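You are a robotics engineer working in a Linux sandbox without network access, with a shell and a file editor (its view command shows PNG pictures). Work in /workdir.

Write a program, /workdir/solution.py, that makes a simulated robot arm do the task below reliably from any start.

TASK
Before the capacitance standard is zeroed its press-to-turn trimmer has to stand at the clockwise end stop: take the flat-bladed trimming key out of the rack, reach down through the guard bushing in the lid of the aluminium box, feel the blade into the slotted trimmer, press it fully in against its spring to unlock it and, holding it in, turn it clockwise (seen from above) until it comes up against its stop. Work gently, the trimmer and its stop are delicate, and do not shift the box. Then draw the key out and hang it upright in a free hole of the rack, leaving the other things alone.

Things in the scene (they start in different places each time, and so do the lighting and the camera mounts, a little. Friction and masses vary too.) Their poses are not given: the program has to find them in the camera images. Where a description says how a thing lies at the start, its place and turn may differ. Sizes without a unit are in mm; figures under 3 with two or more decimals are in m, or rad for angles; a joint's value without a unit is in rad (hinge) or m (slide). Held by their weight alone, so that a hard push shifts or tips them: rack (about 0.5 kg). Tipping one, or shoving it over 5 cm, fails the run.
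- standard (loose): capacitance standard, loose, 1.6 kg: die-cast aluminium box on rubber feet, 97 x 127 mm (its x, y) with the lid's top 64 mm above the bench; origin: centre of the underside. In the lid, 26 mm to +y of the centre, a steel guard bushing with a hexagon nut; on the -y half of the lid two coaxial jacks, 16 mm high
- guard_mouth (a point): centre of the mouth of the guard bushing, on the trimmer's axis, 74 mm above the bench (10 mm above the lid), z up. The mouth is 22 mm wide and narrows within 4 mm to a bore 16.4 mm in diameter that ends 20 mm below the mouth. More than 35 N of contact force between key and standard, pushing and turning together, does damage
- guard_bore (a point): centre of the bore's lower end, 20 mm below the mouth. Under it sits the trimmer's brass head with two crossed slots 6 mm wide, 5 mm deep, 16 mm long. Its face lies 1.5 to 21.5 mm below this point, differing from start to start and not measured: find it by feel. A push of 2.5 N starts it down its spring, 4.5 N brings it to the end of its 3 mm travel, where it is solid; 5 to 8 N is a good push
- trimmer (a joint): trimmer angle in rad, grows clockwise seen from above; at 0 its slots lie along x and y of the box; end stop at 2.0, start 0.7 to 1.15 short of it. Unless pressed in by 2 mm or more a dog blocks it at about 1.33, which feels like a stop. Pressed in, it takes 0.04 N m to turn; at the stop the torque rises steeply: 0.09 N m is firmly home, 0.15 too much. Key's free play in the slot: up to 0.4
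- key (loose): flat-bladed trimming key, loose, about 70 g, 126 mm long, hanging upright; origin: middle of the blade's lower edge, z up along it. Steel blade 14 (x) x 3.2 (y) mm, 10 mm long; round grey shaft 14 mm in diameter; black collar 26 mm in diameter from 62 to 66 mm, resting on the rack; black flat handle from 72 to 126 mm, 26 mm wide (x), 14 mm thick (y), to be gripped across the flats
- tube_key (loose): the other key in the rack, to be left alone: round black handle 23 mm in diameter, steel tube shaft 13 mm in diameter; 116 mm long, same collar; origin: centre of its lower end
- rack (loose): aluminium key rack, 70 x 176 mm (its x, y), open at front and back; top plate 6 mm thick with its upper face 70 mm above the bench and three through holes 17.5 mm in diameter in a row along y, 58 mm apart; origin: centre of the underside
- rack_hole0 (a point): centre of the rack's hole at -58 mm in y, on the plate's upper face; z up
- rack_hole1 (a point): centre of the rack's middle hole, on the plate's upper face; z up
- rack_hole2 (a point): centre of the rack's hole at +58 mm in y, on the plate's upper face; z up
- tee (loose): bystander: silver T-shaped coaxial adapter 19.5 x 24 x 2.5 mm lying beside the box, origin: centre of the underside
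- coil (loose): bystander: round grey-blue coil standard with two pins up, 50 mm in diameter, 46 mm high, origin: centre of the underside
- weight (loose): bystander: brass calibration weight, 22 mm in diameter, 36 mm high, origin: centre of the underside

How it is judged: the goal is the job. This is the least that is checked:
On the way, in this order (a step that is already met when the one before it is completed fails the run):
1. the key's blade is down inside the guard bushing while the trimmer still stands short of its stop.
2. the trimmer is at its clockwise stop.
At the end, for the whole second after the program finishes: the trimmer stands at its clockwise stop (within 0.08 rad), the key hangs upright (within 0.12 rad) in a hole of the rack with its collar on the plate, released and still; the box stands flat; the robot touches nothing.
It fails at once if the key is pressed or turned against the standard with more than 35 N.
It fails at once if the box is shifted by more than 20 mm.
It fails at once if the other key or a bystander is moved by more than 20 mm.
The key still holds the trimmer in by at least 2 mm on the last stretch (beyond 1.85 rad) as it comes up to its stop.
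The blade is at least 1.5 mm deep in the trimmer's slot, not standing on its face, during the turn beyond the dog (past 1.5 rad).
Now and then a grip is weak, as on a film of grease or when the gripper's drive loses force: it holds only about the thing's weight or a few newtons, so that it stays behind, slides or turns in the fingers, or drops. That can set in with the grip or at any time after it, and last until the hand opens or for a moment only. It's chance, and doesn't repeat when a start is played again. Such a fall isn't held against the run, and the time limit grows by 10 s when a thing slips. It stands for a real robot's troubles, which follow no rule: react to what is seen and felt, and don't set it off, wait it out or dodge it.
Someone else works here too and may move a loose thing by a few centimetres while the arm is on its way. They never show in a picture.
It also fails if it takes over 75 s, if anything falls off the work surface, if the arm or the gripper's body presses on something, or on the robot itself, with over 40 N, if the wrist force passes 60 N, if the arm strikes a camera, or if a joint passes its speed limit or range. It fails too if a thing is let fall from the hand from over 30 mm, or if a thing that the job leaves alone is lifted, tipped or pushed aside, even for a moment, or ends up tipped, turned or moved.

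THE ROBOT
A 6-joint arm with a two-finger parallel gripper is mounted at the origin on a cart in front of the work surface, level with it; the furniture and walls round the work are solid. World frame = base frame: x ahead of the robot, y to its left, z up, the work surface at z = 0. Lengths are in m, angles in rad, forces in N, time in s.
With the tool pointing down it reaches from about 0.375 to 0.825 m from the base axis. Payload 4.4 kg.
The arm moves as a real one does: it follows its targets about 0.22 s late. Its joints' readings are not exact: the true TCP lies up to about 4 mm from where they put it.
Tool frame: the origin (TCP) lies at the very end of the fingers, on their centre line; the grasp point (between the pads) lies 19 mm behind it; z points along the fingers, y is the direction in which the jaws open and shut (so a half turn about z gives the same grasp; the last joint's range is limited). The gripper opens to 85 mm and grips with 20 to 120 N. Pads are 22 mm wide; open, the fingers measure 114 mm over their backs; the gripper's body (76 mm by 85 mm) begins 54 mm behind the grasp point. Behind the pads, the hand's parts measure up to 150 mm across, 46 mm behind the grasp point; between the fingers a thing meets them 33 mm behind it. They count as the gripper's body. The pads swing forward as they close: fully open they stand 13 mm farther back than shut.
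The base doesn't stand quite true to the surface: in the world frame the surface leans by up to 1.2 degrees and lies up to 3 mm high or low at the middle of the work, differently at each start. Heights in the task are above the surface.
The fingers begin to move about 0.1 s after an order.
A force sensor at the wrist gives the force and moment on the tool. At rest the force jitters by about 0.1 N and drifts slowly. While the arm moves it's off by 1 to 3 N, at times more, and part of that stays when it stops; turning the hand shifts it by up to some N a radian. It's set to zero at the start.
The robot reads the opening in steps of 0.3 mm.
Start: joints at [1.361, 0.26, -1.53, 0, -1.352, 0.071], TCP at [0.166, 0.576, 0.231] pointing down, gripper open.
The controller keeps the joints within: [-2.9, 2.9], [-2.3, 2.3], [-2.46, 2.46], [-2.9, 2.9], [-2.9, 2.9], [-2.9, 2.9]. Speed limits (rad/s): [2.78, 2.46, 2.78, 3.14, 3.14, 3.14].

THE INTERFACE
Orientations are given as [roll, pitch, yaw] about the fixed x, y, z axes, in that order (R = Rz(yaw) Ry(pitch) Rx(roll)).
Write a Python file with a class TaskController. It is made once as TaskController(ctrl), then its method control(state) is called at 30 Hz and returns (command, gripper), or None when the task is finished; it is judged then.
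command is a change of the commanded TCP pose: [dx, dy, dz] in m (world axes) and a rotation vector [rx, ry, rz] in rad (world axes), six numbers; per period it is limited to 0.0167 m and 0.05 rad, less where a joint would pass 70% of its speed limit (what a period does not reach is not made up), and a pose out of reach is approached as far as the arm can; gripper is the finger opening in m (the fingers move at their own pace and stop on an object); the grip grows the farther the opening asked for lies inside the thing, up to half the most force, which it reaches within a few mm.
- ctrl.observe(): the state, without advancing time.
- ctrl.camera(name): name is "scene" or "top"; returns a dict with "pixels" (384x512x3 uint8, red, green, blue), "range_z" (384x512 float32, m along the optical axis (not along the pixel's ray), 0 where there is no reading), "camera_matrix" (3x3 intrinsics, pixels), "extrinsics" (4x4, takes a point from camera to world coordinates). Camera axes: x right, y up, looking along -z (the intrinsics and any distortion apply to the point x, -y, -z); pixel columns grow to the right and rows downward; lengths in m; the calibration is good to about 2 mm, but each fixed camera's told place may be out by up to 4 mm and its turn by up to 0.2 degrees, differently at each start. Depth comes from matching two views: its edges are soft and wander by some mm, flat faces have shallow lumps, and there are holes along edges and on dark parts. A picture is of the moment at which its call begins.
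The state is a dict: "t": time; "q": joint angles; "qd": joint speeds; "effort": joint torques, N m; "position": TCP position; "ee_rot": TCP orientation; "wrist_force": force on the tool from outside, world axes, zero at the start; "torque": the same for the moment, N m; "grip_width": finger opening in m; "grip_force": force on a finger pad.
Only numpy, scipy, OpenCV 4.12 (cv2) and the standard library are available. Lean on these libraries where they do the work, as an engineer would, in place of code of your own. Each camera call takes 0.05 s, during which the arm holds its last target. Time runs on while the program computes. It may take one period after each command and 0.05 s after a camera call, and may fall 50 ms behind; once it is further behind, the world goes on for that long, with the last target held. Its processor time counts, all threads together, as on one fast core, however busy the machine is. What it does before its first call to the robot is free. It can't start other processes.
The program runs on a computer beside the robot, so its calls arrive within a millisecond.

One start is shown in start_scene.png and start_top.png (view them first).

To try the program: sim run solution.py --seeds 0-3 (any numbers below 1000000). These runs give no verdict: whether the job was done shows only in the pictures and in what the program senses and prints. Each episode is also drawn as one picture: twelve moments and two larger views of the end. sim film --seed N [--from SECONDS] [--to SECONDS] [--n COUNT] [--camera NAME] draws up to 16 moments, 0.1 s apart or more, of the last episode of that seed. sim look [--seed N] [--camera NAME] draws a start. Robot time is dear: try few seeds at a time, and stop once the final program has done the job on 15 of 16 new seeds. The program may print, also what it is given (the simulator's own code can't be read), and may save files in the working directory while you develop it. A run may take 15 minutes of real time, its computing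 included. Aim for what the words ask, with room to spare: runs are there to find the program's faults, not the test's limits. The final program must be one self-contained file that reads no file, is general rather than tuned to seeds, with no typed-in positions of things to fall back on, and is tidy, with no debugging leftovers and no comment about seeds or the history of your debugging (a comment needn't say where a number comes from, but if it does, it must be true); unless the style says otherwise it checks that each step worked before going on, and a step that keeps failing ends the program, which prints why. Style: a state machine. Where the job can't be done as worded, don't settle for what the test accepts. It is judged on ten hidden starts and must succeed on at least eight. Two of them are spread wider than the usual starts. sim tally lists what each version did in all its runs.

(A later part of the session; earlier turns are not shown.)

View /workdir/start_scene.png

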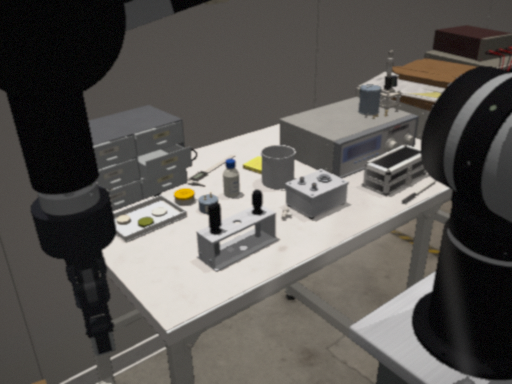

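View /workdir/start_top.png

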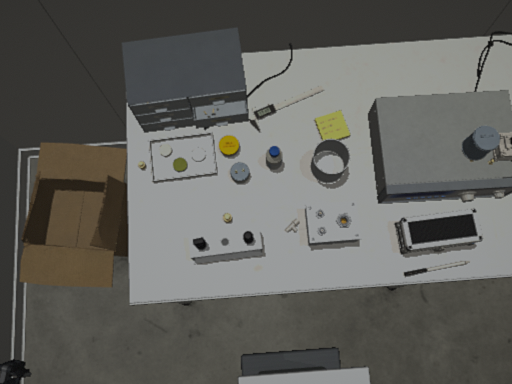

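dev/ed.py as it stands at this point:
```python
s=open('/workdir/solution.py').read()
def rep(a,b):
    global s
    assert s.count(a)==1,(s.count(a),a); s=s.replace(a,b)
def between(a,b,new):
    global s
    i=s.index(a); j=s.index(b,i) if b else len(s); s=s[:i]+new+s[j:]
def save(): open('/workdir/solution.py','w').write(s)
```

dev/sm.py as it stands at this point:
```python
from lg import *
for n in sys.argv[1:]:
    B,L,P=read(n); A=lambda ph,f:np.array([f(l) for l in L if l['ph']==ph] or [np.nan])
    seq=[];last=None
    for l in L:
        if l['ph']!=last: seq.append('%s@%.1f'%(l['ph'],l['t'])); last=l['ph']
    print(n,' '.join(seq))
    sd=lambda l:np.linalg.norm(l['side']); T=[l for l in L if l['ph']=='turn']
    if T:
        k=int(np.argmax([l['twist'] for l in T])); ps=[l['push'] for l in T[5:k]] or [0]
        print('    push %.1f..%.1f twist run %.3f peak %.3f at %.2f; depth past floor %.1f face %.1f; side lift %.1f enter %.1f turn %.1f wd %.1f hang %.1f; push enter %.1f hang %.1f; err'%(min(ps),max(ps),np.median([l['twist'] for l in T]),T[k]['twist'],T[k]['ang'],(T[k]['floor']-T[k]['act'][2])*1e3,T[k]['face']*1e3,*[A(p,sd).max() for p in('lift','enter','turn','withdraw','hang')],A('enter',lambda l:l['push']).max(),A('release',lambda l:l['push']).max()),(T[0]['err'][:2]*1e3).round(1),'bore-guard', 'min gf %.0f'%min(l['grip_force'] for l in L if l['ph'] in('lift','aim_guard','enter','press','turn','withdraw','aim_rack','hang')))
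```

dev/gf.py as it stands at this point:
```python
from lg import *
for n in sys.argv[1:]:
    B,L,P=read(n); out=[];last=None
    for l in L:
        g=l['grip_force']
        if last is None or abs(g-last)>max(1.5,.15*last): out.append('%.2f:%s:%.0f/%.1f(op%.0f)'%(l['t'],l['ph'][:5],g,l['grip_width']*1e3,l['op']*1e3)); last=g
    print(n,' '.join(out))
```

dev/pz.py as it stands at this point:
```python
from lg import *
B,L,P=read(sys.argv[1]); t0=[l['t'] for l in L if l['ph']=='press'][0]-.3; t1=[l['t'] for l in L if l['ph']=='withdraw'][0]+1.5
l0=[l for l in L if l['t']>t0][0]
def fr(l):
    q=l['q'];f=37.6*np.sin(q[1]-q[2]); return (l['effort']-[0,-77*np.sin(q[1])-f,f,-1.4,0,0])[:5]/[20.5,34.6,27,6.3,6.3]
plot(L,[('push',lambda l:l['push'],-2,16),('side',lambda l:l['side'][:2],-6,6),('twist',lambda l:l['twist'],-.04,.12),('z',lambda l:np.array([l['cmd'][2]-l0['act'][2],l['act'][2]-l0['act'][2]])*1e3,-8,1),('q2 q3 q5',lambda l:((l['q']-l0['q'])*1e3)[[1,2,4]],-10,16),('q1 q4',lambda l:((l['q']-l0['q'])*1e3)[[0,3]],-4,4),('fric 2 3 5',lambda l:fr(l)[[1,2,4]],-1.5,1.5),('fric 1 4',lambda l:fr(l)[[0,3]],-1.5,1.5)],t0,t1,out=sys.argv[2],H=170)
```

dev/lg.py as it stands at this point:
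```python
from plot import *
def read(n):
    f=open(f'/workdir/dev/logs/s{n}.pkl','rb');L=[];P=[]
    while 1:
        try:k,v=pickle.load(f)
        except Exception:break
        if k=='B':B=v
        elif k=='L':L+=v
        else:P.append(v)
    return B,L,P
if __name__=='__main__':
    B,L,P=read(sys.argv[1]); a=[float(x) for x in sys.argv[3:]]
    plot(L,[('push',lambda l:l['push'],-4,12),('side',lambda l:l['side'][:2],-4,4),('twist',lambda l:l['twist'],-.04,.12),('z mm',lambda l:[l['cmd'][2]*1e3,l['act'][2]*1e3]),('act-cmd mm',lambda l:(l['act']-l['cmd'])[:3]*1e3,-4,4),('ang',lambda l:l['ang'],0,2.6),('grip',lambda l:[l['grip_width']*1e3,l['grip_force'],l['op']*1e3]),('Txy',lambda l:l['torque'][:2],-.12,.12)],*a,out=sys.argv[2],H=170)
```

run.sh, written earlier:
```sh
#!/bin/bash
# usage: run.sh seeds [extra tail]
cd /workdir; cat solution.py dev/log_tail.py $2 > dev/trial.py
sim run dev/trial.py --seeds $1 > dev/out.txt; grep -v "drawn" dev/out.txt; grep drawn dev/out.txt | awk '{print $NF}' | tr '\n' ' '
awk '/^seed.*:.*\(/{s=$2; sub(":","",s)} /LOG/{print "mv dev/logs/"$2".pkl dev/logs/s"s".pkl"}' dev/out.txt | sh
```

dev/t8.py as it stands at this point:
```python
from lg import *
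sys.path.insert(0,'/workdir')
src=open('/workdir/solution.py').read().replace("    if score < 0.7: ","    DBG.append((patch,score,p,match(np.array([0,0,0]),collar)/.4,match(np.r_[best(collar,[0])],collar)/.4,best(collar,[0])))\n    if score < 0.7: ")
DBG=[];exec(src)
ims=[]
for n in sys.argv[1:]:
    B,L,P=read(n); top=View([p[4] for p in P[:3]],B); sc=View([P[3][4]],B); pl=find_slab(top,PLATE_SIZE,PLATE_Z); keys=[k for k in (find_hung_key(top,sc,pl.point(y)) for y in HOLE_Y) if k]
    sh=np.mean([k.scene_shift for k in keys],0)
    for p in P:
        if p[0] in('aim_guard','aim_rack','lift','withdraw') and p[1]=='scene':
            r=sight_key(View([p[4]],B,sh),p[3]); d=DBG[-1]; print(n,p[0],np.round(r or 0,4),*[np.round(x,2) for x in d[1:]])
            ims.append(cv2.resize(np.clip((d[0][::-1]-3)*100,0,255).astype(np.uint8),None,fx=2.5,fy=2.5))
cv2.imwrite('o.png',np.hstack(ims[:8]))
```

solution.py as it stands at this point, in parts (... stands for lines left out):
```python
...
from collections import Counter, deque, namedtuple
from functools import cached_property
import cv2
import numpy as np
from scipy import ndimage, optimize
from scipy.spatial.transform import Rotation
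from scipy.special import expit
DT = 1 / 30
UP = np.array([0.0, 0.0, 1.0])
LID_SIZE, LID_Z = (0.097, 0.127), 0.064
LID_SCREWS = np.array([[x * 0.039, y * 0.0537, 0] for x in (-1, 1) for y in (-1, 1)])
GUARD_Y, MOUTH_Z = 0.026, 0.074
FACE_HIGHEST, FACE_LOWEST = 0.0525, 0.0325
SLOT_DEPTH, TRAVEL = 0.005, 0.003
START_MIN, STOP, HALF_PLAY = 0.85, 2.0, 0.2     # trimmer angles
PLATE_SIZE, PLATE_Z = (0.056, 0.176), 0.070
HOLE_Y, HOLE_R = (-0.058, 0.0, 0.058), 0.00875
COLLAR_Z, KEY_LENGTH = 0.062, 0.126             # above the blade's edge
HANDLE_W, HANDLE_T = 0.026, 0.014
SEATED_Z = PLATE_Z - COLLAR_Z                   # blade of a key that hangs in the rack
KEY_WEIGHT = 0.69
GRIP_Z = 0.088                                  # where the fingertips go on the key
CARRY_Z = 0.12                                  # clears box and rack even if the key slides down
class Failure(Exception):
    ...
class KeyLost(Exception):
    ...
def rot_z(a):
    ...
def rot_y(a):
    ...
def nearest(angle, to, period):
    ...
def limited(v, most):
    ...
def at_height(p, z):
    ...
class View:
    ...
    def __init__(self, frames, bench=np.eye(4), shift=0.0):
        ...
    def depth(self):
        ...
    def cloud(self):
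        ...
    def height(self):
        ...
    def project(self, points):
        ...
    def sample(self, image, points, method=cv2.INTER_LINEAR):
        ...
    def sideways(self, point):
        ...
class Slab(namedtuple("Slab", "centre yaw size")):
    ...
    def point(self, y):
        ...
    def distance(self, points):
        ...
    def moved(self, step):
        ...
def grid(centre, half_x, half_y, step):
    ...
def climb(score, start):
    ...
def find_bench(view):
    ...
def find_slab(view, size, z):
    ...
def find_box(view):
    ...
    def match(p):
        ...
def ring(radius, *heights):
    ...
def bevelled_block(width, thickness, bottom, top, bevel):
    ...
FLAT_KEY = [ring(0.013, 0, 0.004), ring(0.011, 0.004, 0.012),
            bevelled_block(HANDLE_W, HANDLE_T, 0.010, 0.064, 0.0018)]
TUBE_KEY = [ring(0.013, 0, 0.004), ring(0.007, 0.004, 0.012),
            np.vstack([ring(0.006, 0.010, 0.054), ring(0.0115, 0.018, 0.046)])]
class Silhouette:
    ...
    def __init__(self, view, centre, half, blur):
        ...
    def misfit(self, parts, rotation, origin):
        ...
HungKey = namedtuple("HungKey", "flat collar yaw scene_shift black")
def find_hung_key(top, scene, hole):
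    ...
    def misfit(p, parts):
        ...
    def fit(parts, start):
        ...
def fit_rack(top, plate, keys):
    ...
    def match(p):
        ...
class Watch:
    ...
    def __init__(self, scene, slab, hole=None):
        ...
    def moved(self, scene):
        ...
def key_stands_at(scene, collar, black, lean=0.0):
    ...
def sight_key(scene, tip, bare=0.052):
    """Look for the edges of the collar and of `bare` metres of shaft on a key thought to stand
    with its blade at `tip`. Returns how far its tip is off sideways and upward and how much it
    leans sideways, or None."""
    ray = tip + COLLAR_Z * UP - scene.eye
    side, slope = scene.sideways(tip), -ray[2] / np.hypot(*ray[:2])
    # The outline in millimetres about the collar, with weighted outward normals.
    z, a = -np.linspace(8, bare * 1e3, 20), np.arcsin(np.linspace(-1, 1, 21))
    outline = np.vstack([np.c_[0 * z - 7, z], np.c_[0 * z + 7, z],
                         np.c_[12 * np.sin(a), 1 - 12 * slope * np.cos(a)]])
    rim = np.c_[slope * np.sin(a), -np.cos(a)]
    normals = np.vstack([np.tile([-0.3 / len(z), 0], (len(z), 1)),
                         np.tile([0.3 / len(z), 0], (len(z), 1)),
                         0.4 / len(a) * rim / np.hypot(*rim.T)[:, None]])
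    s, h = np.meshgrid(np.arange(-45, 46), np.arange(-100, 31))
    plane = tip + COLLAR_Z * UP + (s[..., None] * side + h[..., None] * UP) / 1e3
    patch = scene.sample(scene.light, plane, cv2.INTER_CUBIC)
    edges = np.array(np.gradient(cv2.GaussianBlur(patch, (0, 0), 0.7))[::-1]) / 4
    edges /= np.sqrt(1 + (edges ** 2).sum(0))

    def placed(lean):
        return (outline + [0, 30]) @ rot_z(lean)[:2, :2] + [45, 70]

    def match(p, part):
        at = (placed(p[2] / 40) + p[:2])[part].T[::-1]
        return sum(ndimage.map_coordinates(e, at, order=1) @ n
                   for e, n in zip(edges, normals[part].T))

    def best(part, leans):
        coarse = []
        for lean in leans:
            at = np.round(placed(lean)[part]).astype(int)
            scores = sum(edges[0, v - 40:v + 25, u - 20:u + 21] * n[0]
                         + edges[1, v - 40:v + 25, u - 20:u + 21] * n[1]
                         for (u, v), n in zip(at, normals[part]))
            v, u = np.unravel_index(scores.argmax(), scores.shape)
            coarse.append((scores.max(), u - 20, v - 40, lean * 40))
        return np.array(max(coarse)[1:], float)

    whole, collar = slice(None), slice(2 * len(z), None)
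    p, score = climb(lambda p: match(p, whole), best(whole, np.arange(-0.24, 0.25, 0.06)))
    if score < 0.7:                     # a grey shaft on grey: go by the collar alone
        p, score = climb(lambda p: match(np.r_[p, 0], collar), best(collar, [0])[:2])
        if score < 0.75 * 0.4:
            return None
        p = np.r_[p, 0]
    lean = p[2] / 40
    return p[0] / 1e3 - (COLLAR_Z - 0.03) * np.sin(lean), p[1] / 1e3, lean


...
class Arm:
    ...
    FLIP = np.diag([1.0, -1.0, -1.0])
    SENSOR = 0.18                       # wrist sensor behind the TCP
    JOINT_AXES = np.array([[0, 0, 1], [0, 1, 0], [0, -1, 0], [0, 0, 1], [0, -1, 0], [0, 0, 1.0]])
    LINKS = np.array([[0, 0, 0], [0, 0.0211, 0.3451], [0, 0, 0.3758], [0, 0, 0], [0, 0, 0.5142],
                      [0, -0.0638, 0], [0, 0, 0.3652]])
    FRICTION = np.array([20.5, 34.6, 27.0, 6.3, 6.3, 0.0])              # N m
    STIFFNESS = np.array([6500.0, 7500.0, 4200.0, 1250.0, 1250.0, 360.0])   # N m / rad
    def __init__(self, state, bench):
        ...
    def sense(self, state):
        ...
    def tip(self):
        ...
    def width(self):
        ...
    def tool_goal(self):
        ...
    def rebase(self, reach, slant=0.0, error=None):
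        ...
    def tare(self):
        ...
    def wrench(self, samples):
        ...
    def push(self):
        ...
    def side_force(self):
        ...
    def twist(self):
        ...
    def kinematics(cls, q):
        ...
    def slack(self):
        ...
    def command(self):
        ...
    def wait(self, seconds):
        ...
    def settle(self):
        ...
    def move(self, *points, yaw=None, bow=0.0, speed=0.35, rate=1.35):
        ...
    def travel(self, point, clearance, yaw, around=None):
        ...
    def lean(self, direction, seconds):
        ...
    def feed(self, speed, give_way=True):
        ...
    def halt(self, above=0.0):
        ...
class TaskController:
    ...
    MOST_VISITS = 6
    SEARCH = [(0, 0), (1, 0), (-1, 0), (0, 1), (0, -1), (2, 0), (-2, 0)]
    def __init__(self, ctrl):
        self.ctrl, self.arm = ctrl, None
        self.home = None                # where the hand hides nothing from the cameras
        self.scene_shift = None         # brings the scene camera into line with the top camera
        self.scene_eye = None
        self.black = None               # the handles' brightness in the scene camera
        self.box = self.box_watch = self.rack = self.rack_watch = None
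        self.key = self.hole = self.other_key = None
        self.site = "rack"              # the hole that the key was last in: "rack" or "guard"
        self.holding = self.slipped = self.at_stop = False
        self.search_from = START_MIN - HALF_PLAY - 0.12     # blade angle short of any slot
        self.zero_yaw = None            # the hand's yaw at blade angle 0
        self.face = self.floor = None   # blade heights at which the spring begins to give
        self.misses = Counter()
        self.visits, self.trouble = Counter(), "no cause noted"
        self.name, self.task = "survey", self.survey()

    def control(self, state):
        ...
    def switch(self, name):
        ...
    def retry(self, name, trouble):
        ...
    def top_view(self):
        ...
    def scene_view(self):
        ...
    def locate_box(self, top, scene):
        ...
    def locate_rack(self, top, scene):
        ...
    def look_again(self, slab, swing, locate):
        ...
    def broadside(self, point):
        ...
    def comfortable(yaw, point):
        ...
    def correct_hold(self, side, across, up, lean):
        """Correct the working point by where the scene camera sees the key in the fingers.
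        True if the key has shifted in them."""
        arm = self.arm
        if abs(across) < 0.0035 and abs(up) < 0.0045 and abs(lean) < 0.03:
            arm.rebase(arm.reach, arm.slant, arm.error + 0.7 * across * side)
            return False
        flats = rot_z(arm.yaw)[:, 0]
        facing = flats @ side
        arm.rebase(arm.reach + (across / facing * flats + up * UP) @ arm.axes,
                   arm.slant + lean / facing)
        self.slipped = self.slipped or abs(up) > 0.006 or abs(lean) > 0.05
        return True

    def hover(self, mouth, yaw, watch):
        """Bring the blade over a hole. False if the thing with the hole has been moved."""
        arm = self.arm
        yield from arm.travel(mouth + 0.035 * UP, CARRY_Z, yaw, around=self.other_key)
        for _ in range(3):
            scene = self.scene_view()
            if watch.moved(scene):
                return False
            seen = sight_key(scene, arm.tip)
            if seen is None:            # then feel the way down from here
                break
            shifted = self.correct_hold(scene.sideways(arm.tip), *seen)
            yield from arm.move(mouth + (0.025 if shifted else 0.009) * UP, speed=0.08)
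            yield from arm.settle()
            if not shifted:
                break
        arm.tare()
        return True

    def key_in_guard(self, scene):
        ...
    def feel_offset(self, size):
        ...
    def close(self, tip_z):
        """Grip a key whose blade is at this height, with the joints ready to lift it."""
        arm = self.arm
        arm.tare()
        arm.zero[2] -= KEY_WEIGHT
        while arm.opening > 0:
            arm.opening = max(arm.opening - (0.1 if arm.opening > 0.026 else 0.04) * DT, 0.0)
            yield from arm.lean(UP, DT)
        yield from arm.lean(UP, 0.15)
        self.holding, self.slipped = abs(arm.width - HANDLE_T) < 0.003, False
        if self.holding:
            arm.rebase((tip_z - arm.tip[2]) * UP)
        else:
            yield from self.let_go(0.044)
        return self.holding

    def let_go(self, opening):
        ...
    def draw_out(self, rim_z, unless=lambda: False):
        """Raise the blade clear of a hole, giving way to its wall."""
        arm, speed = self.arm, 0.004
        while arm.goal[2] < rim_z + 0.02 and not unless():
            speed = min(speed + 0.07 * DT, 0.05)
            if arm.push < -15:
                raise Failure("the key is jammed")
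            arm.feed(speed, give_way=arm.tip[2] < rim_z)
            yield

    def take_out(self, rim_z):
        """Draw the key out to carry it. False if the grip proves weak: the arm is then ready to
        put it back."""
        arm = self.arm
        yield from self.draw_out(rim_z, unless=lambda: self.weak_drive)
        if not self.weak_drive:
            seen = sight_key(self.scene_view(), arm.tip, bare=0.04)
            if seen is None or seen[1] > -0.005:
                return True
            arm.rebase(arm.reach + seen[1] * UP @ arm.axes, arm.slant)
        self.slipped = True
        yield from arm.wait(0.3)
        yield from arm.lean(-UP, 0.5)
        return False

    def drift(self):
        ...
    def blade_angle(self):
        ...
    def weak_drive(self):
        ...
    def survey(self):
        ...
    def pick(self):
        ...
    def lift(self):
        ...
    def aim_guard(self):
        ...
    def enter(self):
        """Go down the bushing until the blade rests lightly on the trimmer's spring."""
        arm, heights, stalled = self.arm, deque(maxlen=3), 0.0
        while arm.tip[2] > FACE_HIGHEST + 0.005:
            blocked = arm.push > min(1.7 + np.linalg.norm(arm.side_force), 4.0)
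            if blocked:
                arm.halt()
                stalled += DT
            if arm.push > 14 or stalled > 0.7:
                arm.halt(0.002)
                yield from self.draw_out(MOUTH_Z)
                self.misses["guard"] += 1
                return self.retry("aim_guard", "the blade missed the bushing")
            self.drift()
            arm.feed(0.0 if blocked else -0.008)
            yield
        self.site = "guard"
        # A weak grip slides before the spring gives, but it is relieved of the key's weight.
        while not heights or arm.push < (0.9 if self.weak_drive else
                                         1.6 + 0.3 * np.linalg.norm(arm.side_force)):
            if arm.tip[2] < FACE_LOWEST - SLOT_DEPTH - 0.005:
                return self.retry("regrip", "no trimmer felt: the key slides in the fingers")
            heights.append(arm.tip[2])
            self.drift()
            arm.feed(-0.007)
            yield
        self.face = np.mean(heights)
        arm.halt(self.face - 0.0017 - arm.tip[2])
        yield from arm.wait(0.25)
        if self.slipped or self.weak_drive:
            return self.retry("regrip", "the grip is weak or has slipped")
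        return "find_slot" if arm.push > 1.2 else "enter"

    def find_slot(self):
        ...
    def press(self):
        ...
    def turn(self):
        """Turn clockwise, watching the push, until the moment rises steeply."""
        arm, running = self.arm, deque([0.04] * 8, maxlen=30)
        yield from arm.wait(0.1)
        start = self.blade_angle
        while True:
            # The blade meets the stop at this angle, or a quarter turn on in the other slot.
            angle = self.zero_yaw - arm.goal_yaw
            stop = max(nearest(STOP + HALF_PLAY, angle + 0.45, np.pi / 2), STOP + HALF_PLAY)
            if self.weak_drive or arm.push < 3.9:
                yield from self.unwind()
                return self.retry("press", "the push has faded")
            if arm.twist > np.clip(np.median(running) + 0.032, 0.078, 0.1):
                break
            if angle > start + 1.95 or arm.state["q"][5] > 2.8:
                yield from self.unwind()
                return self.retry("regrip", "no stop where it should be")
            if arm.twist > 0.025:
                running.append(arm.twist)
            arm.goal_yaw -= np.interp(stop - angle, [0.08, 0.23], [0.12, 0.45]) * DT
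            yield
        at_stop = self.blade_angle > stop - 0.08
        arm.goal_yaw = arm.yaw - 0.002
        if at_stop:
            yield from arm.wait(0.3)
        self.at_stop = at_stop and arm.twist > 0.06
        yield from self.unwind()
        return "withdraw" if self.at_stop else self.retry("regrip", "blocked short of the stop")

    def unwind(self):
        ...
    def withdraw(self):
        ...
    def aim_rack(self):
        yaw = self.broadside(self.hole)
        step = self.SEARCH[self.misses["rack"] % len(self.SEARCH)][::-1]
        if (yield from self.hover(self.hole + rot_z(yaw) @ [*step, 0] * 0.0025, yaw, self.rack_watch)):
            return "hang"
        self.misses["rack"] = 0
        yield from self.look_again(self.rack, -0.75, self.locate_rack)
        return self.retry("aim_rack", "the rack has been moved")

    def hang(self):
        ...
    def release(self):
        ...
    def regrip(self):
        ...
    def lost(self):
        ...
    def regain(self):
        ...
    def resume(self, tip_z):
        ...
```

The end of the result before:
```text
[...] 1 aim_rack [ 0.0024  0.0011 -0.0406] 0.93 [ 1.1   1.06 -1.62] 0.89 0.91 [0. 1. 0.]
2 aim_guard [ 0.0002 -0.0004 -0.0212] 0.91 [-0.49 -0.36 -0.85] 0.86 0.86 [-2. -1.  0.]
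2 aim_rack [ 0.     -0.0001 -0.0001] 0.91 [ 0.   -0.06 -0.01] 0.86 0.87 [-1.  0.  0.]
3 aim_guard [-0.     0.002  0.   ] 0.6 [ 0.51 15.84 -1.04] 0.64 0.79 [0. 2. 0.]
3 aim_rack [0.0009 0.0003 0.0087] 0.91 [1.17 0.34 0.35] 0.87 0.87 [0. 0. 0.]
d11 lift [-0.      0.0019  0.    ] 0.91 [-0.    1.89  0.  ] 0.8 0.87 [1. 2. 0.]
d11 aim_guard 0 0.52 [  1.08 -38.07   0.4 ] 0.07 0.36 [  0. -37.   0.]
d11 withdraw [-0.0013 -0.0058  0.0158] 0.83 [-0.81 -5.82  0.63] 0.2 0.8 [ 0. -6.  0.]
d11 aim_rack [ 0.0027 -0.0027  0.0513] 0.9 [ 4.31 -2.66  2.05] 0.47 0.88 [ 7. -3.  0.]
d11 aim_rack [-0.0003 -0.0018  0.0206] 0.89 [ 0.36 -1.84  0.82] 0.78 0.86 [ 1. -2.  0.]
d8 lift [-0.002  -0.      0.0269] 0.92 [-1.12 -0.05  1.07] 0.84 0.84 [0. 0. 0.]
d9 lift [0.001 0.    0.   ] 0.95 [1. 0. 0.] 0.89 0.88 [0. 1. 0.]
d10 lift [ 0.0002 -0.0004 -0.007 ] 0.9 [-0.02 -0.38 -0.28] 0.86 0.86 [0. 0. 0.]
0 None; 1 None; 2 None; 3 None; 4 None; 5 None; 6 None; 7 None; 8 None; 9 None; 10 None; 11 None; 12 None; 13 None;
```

```bash
cd /workdir/dev; python3 - <<'E'
from ed import *
rep('''    edges = np.array(np.gradient(cv2.GaussianBlur(patch, (0, 0), 0.7))[::-1]) / 4
    edges /= np.sqrt(1 + (edges ** 2).sum(0))
''','''    slopes = np.array(np.gradient(cv2.GaussianBlur(patch, (0, 0), 0.7))[::-1])
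    edges, crisp = (slopes / np.sqrt(knee ** 2 + (slopes ** 2).sum(0)) for knee in (4, 12))
''')
rep('''    def match(p, part):
''','''    def match(p, part, image=edges):
''')
rep('''for e, n in zip(edges, normals[part].T))''','''for e, n in zip(image, normals[part].T))''')
rep('''    if score < 0.7:                     # a grey shaft on grey: go by the collar alone
''','''    if score > 0.7:
        p = climb(lambda p: match(p, whole, crisp), p)[0]
    else:                               # a grey shaft on grey: go by the collar alone
''')
rep('if score < 0.75 * 0.4:','if score < 0.72 * 0.4:')
rep('''abs(lean) < 0.03:
            arm.rebase(arm.reach, arm.slant, arm.error + 0.7 * across * side)''','''abs(lean) < 0.035:
            arm.rebase(arm.reach, arm.slant, arm.error + 0.7 * (across + 0.015 * lean) * side)''')
save()
E
sed -i 's/    if score < 0.7: /    if score > 0.7:/g' t8.py; python3 t8.py 0 1 2 3 d11 d8 d9 d10 | cut -c1-48; ./run.sh 4-7; python3 sm.py 4 5 6 7; python3 gf.py 4 5 6 7 | cut -c1-300
```

```text
0 aim_guard [ 0.     -0.0005 -0.0002] 0.91 [-0.0
0 aim_rack [ 0.0001 -0.     -0.0015] 0.88 [ 0.03
1 aim_guard [-0.001   0.0005  0.    ] 0.9 [-1.13
1 aim_rack [ 0.0014  0.001  -0.0198] 0.93 [ 1.1 
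2 aim_guard [ 0.0002 -0.0006 -0.018 ] 0.91 [-0.4
2 aim_rack [ 0.     -0.0001 -0.0001] 0.91 [ 0.  
3 aim_guard [-0.     0.002  0.   ] 0.6 [ 0.51 15
3 aim_rack [0.0009 0.0002 0.0047] 0.91 [1.17 0.3
d11 lift [ 0.      0.0016 -0.0001] 0.91 [-0.    
d11 aim_guard 0 0.52 [  1.08 -38.07   0.4 ] 0.07
d11 withdraw [-0.0014 -0.0058  0.014 ] 0.83 [-0.
d11 aim_rack [ 0.0025 -0.0028  0.0494] 0.9 [ 4.3
d11 aim_rack [-0.0001 -0.002   0.0034] 0.89 [ 0.
d8 lift [-0.001  -0.0002  0.0014] 0.92 [-1.12 -0
d9 lift [ 0.001  -0.0002 -0.0001] 0.95 [1. 0. 0.
d10 lift [ 0.     -0.0006 -0.001 ] 0.9 [-0.02 -0
seed 4: ran (54.81 s, 0.66 s of it while the program computed)
  peaks (forces smoothed over 0.04 s; joint_speed as a share of its limit): {'wrist_N': 10.17, 'joint_speed': 0.42}
  printed:
    LOG r71948
       sight -0.0 0.1 0.000
       sight 1.0 -1.1 -0.058
       sight -1.7 0.5 0.063
       sight 0.2 0.8 -0.014
    26.4 s, enter: the grip is weak or has slipped
       sight 0.2 -4.3 -0.004
       sight -2.2 -1.3 0.007
       sight 1.0 -1.3 0.000
    Done: the trimmer is at its stop and the key hangs in the rack.
seed 5: ran (48.69 s, 0.53 s of it while the program computed)
  peaks (forces smoothed over 0.04 s; joint_speed as a share of its limit): {'wrist_N': 10.18, 'joint_speed': 0.42}
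  printed:
    LOG r19213
       sight 0.5 -2.1 0.019
       sight -1.1 -0.6 0.004
       sight -1.0 -1.3 0.000
       sight 2.1 -0.9 -0.002
    Done: the trimmer is at its stop and the key hangs in the rack.
seed 6: ran (51.59 s, 0.66 s of it while the program computed)
  peaks (forces smoothed over 0.04 s; joint_speed as a share of its limit): {'wrist_N': 9.22, 'joint_speed': 0.42}
  printed:
    LOG r108486
    12.3 s, lift: the grip is weak
       sight -0.0 -0.4 0.000
       sight 0.1 0.4 -0.002
       sight -1.1 0.2 0.004
       sight -0.0 -0.3 0.000
    Done: the trimmer is at its stop and the key hangs in the rack.
seed 7: ran (48.5 s, 0.6 s of it while the program computed)
  peaks (forces smoothed over 0.04 s; joint_speed as a share of its limit): {'wrist_N': 11.86, 'joint_speed': 0.42}
  printed:
    LOG r78857
       sight -0.4 0.3 0.016
       sight 0.5 0.7 -0.031
       sight -1.0 0.1 0.000
       sight 1.3 0.4 -0.024
    Done: the trimmer is at its stop and the key hangs in the rack.
4 run
/workdir/pics/film_39_4.png /workdir/pics/film_39_5.png /workdir/pics/film_39_6.png /workdir/pics/film_39_7.png 4 pick@0.0 lift@12.1 aim_guard@14.0 enter@19.5 regrip@26.4 enter@29.2 find_slot@30.2 press@31.1 turn@33.6 withdraw@39.4 aim_rack@41.6 hang@46.8 release@51.9 done@53.5
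    push 6.1..8.8 twist run 0.038 peak 0.095 at 2.34; depth past floor 3.1 face 38.6; side lift 0.1 enter 0.3 turn 6.4 wd 3.5 hang 0.2; push enter 3.2 hang 11.3; err [-4.8  3.1] bore-guard min gf 59
5 pick@0.0 lift@11.7 aim_guard@13.7 enter@17.1 find_slot@24.3 press@25.4 turn@27.9 withdraw@33.8 aim_rack@36.1 hang@40.3 release@45.7 done@47.3
    push 6.3..8.5 twist run 0.020 peak 0.095 at 2.38; depth past floor 3.0 face 33.4; side lift 1.2 enter 0.3 turn 6.2 wd 4.4 hang 0.1; push enter 3.2 hang 11.3; err [-1.7  2.1] bore-guard min gf 58
6 pick@0.0 lift@11.5 hang@12.3 regrip@13.1 lift@14.7 aim_guard@16.6 enter@20.5 find_slot@26.5 press@27.5 turn@29.9 withdraw@35.7 aim_rack@37.9 hang@43.1 release@48.6 done@50.2
    push 6.3..8.2 twist run 0.060 peak 0.114 at 2.35; depth past floor 3.0 face 41.3; side lift 0.2 enter 0.7 turn 1.9 wd 1.5 hang 0.3; push enter 3.1 hang 10.5; err [-1.3  1.6] bore-guard min gf 8
7 pick@0.0 lift@12.2 aim_guard@14.1 enter@17.5 find_slot@23.4 press@24.3 turn@26.8 withdraw@32.8 aim_rack@35.0 hang@40.0 release@45.5 done@47.1
    push 6.0..8.6 twist run 0.039 peak 0.101 at 2.37; depth past floor 3.1 face 42.7; side lift 0.5 enter 1.1 turn 5.5 wd 3.3 hang 0.1; push enter 2.9 hang 13.0; err [-0.9  4.5] bore-guard min gf 58
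4 0.00:pick:0/85.5(op60) 11.68:pick:14/13.7(op8) 11.71:pick:56/13.4(op7) 26.51:regri:0/16.8(op22) 27.73:regri:41/13.7(op7) 27.76:regri:59/13.4(op6) 51.99:relea:0/16.8(op44)
5 0.00:pick:0/85.5(op60) 11.31:pick:16/13.7(op8) 11.34:pick:57/13.4(op7) 45.88:relea:0/16.8(op44)
6 0.00:pick:0/85.5(op60) 11.07:pick:16/13.7(op8) 11.11:pick:56/13.4(op7) 11.38:pick:18/13.7(op0) 11.41:pick:10/14.0(op0) 11.44:pick:9/14.0(op0) 13.28:regri:0/17.4(op22) 14.31:regri:40/13.4(op7) 14.34:regri:58/13.4(op6) 48.77:relea:0/16.8(op44)
7 0.00:pick:0/85.5(op60) 11.78:pick:40/13.7(op7) 11.82:pick:58/13.4(op6) 45.68:relea:0/16.8(op44)
```

```bash
cd /workdir/dev; python3 t8.py 4 7 | cut -c1-90; cp o.png o2.png; python3 pz.py 5 o.png
```

View /workdir/dev/o.png

View /workdir/dev/o2.png

```text
4 lift [-0.      0.      0.0012] 0.89 [-0.27  0.31  1.49] 0.79 0.81 [ 20. -39.   0.]
4 aim_guard [ 0.001  -0.0011 -0.058 ] 0.88 [-0.66  0.74 -0.83] 0.75 0.79 [-1.  1.  0.]
4 aim_guard [-0.0017  0.0005  0.0634] 0.9 [0.36 1.15 3.24] 0.71 0.78 [3. 1. 0.]
4 aim_guard [ 0.0002  0.0008 -0.0143] 0.91 [-0.88  0.88  0.14] 0.77 0.81 [-1.  1.  0.]
4 withdraw [-0.0021 -0.0012  0.0074] 0.92 [-1.68 -1.01  0.13] 0.8 0.83 [-2. -1.  0.]
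4 aim_rack [ 0.001  -0.0013  0.    ] 0.89 [ 0.82 -1.11 -0.34] 0.75 0.79 [ 1. -1.  0.]
7 lift [ 0.001   0.0001 -0.004 ] 0.8 [ 0.17 -0.04  0.33] 0.72 0.72 [1. 0. 0.]
7 aim_guard [ 0.0005  0.0007 -0.031 ] 0.78 [-0.53  0.46 -1.16] 0.65 0.69 [-2.  0.  0.]
7 withdraw [-0.001   0.0001  0.001 ] 0.81 [-1.01  0.09  0.04] 0.77 0.77 [0. 0. 0.]
7 aim_rack [ 0.0013  0.0004 -0.0237] 0.8 [ 0.57  0.29 -0.89] 0.68 0.68 [0. 0. 0.]
```

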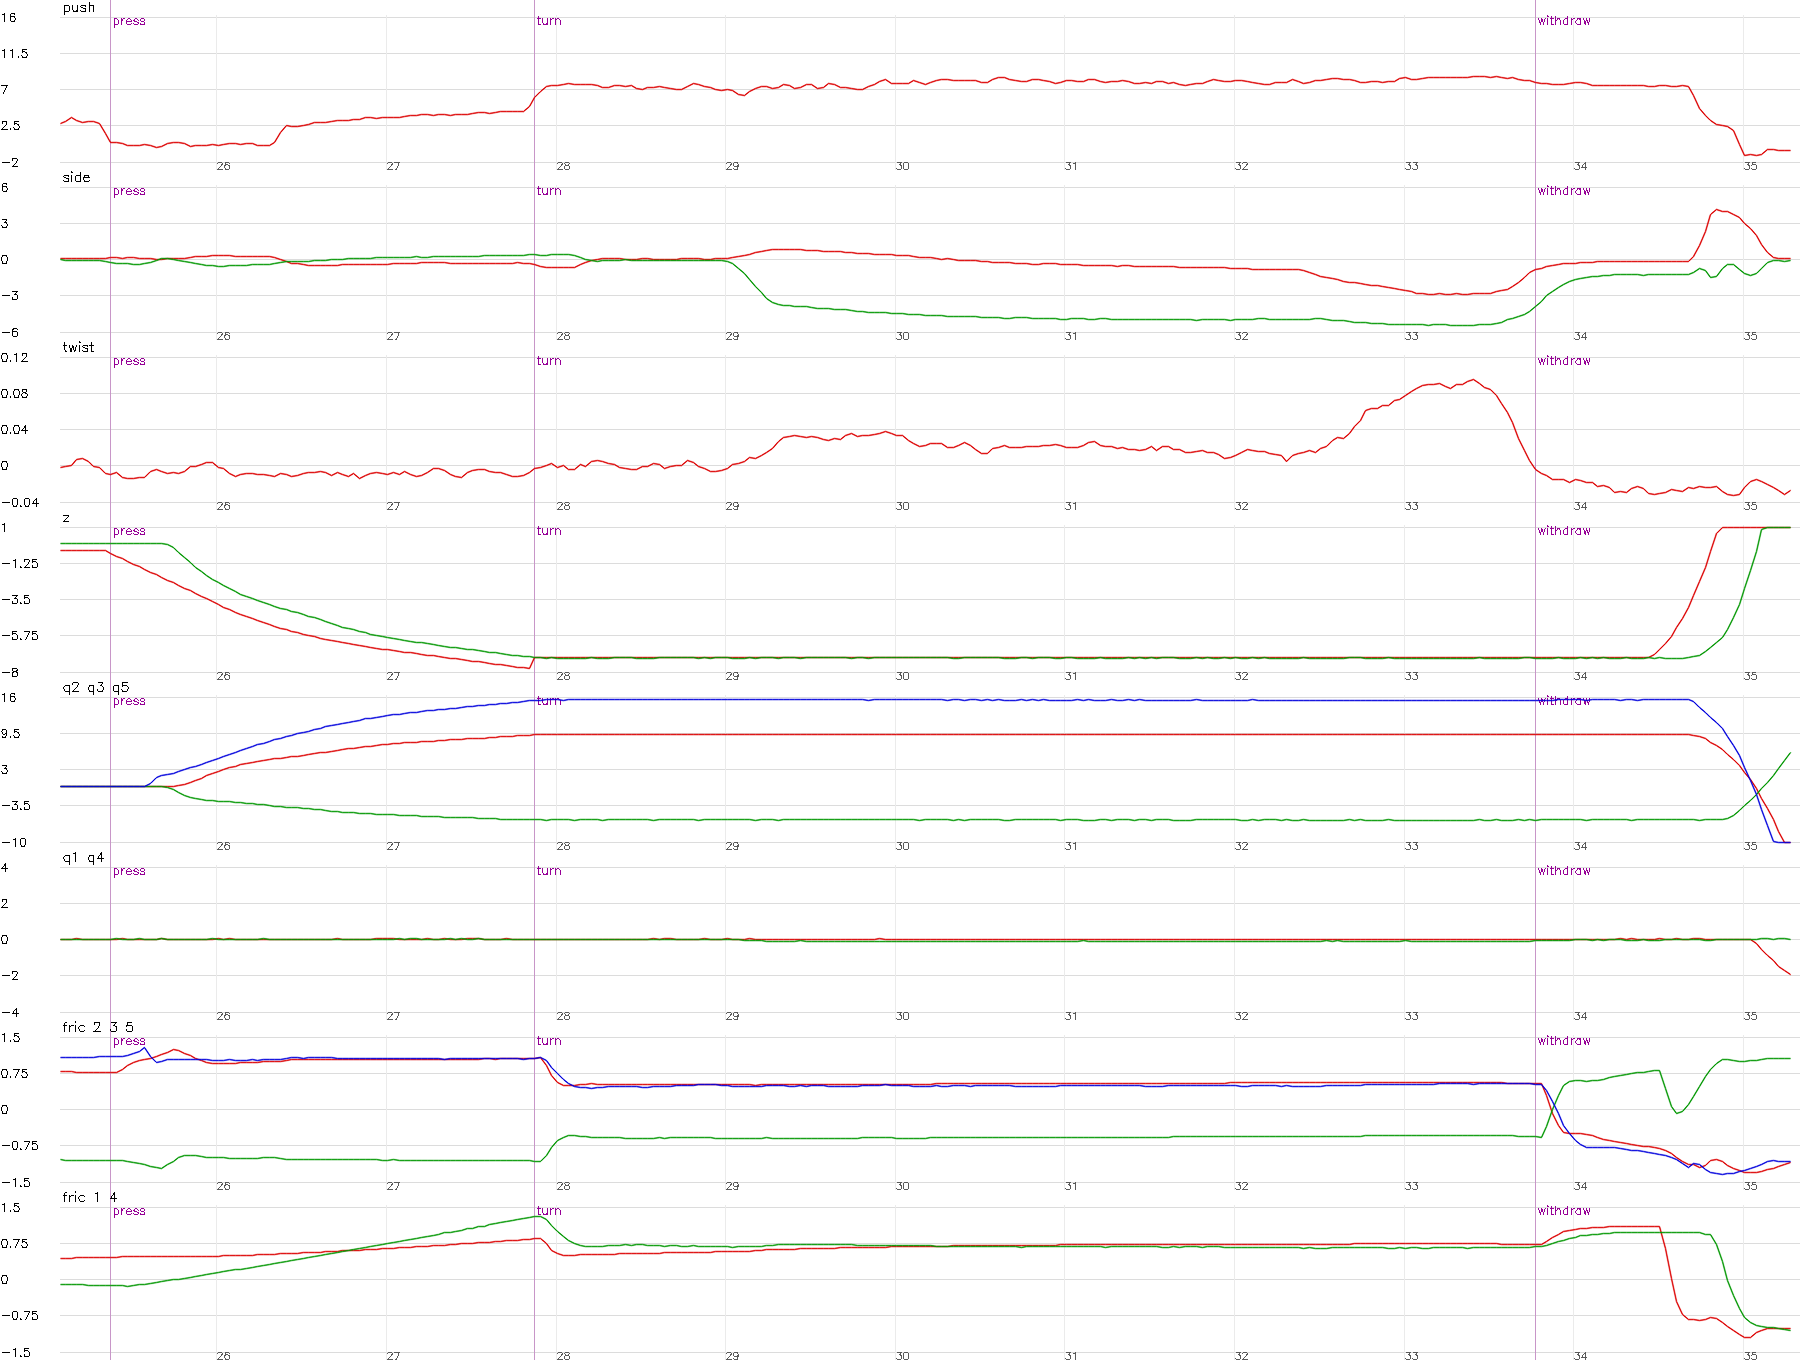

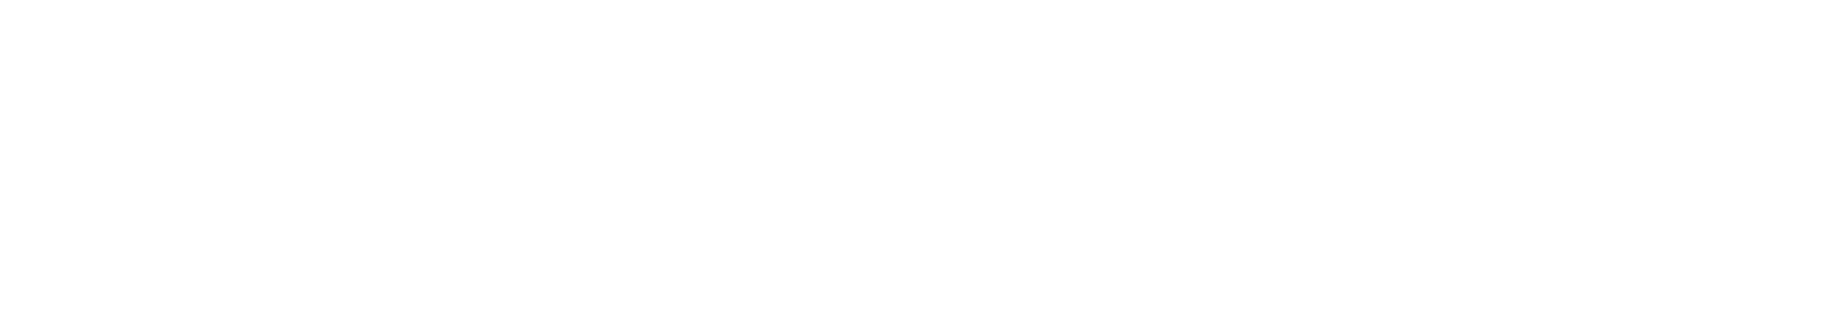

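```bash
cd /workdir/dev; python3 - <<'E'
from ed import *
rep('''    slopes = np.array(np.gradient(cv2.GaussianBlur(patch, (0, 0), 0.7))[::-1])
    edges, crisp = (slopes / np.sqrt(knee ** 2 + (slopes ** 2).sum(0)) for knee in (4, 12))
''','''    edges = np.array(np.gradient(cv2.GaussianBlur(patch, (0, 0), 0.7))[::-1])
    edges /= np.sqrt(5 ** 2 + (edges ** 2).sum(0))
''')
rep('def match(p, part, image=edges):','def match(p, part):')
rep('zip(image, normals[part].T))','zip(edges, normals[part].T))')
rep('''    p, score = climb(lambda p: match(p, whole), best(whole, np.arange(-0.24, 0.25, 0.06)))
    if score > 0.7:
        p = climb(lambda p: match(p, whole, crisp), p)[0]
    else:                               # a grey''','''    p, score = climb(lambda p: match(p, whole) - 0.004 * min(p[2] ** 2, 2.0),
                     best(whole, np.arange(-0.24, 0.25, 0.06)))
    if score < 0.68:                    # a grey''')
rep('if score < 0.72 * 0.4:','if score < 0.7 * 0.4:')
rep('abs(lean) < 0.035:','abs(lean) < 0.04:')
rep('''        self.slipped = self.slipped or abs(up) > 0.006 or abs(lean) > 0.05
''','''        self.slid += up
''')
rep('''        self.holding = self.slipped = self.at_stop = False
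''','''        self.holding = self.at_stop = False
        self.slid = 0.0                 # how far the key has moved up in the fingers
        self.distrust = False           # this grip has shown itself weak
''')
rep('''        self.holding, self.slipped = abs(arm.width - HANDLE_T) < 0.003, False
''','''        self.holding = abs(arm.width - HANDLE_T) < 0.003
        self.slid, self.distrust = 0.0, False
''')
rep('''        self.slipped = True
''','''        self.distrust = True
''')
rep('''        if self.slipped or self.weak_drive:
''','''        if self.distrust or self.weak_drive or abs(self.slid) > 0.006 or abs(arm.slant) > 0.05:
''')
rep('''        arm, speed = self.arm, 0.004
''','''        arm, speed, start = self.arm, 0.004, self.arm.tip[2]
''')
rep('give_way=arm.tip[2] < rim_z)','give_way=start + 0.003 < arm.tip[2] < rim_z)')
rep('''        arm, running = self.arm, deque([0.04] * 8, maxlen=30)
        yield from arm.wait(0.1)
        start = self.blade_angle
''','''        arm = self.arm
        yield from arm.wait(0.1)
        # The sensor's zero shifts as the hand turns, so the rise is taken over the running moment.
        start, running = self.blade_angle, deque([arm.wrench(10)[5] + 0.052] * 10, maxlen=45)
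''')
rep('''            if arm.twist > np.clip(np.median(running) + 0.032, 0.078, 0.1):''','''            if arm.twist > np.median(running) + 0.036:''')
rep('''            if arm.twist > 0.025:
''','''            if self.blade_angle > start + 3 * HALF_PLAY:
''')
rep('self.blade_angle > stop - 0.08','self.blade_angle > stop - 0.05')
rep('at_stop and arm.twist > 0.06','at_stop and arm.twist > np.median(running) + 0.015')
rep('''        yaw = self.broadside(self.hole)
''','''        yaw = nearest(self.broadside(self.hole), np.clip(self.arm.yaw, -0.8, 1.8), np.pi)
        yaw = np.clip(self.arm.yaw, yaw - 0.4, yaw + 0.4)
''')
save()
E
sed -i 's/    if score > 0.7:/    if score < 0.68:/g; s/np.clip((d\[0\]\[::-1\]-3)\*100,0,255)/np.clip(d[0][::-1],0,255)/' t8.py;  python3 t8.py 0 1 2 3 4 5 6 7 d11 | cut -c1-50; python3 - <<'E'
from lg import *
for n in '01234567':
    B,L,P=read(n); T=[l for l in L if l['ph']=='turn']; k=max(range(len(T)),key=lambda i:T[i]['twist'])
    i0=L.index(T[0]) if False else [i for i,l in enumerate(L) if l is T[0]][0]
    print(n,'pre %.3f'%np.mean([l['twist'] for l in L[i0-5:i0+3]]),' '.join('%.2f:%3.0f'%(l['ang'],l['twist']*1e3) for l in T[:k+1][::-1][::9][::-1]))
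E
```

```text
0 aim_guard [ 0.     -0.0002  0.0003] 0.89 [ 0.01 
0 aim_rack [ 0.      0.0001 -0.0001] 0.86 [ 0.03  
1 aim_guard [-0.001   0.0007 -0.0027] 0.87 [-1.06 
1 aim_rack [ 0.0011  0.001  -0.0088] 0.91 [ 0.86  
2 aim_guard [-0.0006 -0.0005 -0.0028] 0.88 [-0.71 
2 aim_rack [ 0.     -0.0001 -0.0003] 0.89 [ 0.   -
3 aim_guard [-0.     0.002  0.   ] 0.55 [ 0.7  15.
3 aim_rack [0.001  0.0003 0.0035] 0.89 [1.13 0.29 
4 lift [-0.0002  0.0002  0.0067] 0.86 [-0.01  0.24
4 aim_guard [-0.0009  0.0006 -0.0029] 0.85 [-0.95 
4 aim_guard [-0.0021  0.001   0.0788] 0.87 [0.39 0
4 aim_guard [-0.0007  0.0009 -0.0011] 0.89 [-0.77 
4 withdraw [-0.0016 -0.0011  0.0005] 0.9 [-1.61 -1
4 aim_rack [ 0.0009 -0.0011 -0.0016] 0.87 [ 0.85 -
5 lift [ 0.0016 -0.0019  0.0036] 0.91 [ 1.7  -1.93
5 aim_guard [-0.001  -0.0006  0.0019] 0.83 [-0.98 
5 withdraw [-0.001 -0.001  0.   ] 0.87 [-1. -1.  0
5 aim_rack [ 0.002  -0.0006 -0.0015] 0.9 [ 1.99 -0
6 lift [-0.     -0.0002 -0.0001] 0.91 [-0.   -0.21
6 aim_guard [ 0.0001  0.0005 -0.0071] 0.83 [-0.11 
6 withdraw [-0.001   0.0005  0.0001] 0.84 [-1.    
6 aim_rack [ 0.     -0.0001 -0.0003] 0.92 [-0.   -
7 lift [-0.     -0.      0.0044] 0.76 [ 0.11 -0.02
7 aim_guard [-0.0002  0.0006 -0.0126] 0.73 [-0.65 
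7 withdraw [-0.0011  0.0001  0.001 ] 0.75 [-1.02  
7 aim_rack [ 0.0007  0.0003 -0.0091] 0.76 [ 0.44  
d11 lift [ 0.      0.0018 -0.0003] 0.88 [ 0.    1.
d11 aim_guard 0 0.49 [  1.11 -38.07   0.3 ] 0.06 0
d11 withdraw [-0.0011 -0.0058  0.0071] 0.78 [-0.9 
d11 aim_rack [ 0.0025 -0.0027  0.0527] 0.87 [ 4.22
d11 aim_rack [ 0.0002 -0.002   0.004 ] 0.87 [ 0.3 
0 pre -0.025 0.96:-19 0.98:-15 1.10:  3 1.23:  6 1.37: 19 1.50: 31 1.64: 39 1.77: 43 1.91: 47 2.02: 35 2.08: 36 2.12: 32 2.16: 37 2.20: 39 2.23: 34 2.27: 35 2.31: 33 2.34: 59 2.36: 91
1 pre 0.003 0.89: -1 0.98:  9 1.11:  4 1.24:  4 1.38: 28 1.51: 43 1.65: 36 1.78: 47 1.92: 40 2.03: 42 2.09: 36 2.13: 36 2.17: 35 2.20: 35 2.24: 35 2.27: 35 2.31: 43 2.35: 76 2.36: 89
2 pre 0.001 0.74: -0 0.76:  5 0.88: -1 1.01:  3 1.14:  4 1.28: 41 1.41: 38 1.55: 42 1.68: 41 1.82: 48 1.95: 49 2.05: 46 2.10: 47 2.14: 43 2.18: 44 2.21: 46 2.25: 50 2.29: 48 2.32: 68 2.35: 99
3 pre -0.007 0.89: -2 0.99: 14 1.12: -1 1.26: 35 1.39: 45 1.53: 49 1.66: 46 1.80: 50 1.93: 54 2.04: 51 2.09: 45 2.13: 47 2.17: 52 2.20: 59 2.24: 58 2.28: 52 2.31: 65 2.35: 91 2.35:106
4 pre -0.012 0.88:-12 0.95:  4 1.08: -2 1.22:  6 1.35: 12 1.49: 44 1.62: 40 1.76: 43 1.89: 38 2.02: 42 2.09: 41 2.14: 34 2.17: 43 2.21: 35 2.25: 41 2.28: 37 2.32: 66 2.34: 95
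5 pre -0.007 0.97: -2 1.03:  3 1.16:  2 1.30: -6 1.43: 12 1.57: 32 1.70: 33 1.84: 25 1.97: 25 2.07: 20 2.12: 20 2.16: 19 2.20: 21 2.23: 13 2.27: 13 2.30: 19 2.34: 64 2.38: 89 2.38: 95
6 pre 0.011 0.90: 12 0.94: 10 1.06: 18 1.20: 17 1.33: 30 1.47: 60 1.60: 57 1.74: 64 1.87: 59 2.00: 63 2.09: 59 2.13: 59 2.17: 59 2.21: 63 2.24: 61 2.28: 65 2.31: 77 2.35:114
7 pre -0.004 0.90: -7 0.98: -5 1.11: -3 1.24: -2 1.38: 39 1.51: 37 1.65: 44 1.78: 41 1.92: 42 2.04: 42 2.10: 36 2.15: 38 2.18: 45 2.22: 39 2.25: 41 2.29: 38 2.33: 61 2.36: 85 2.37:101
```

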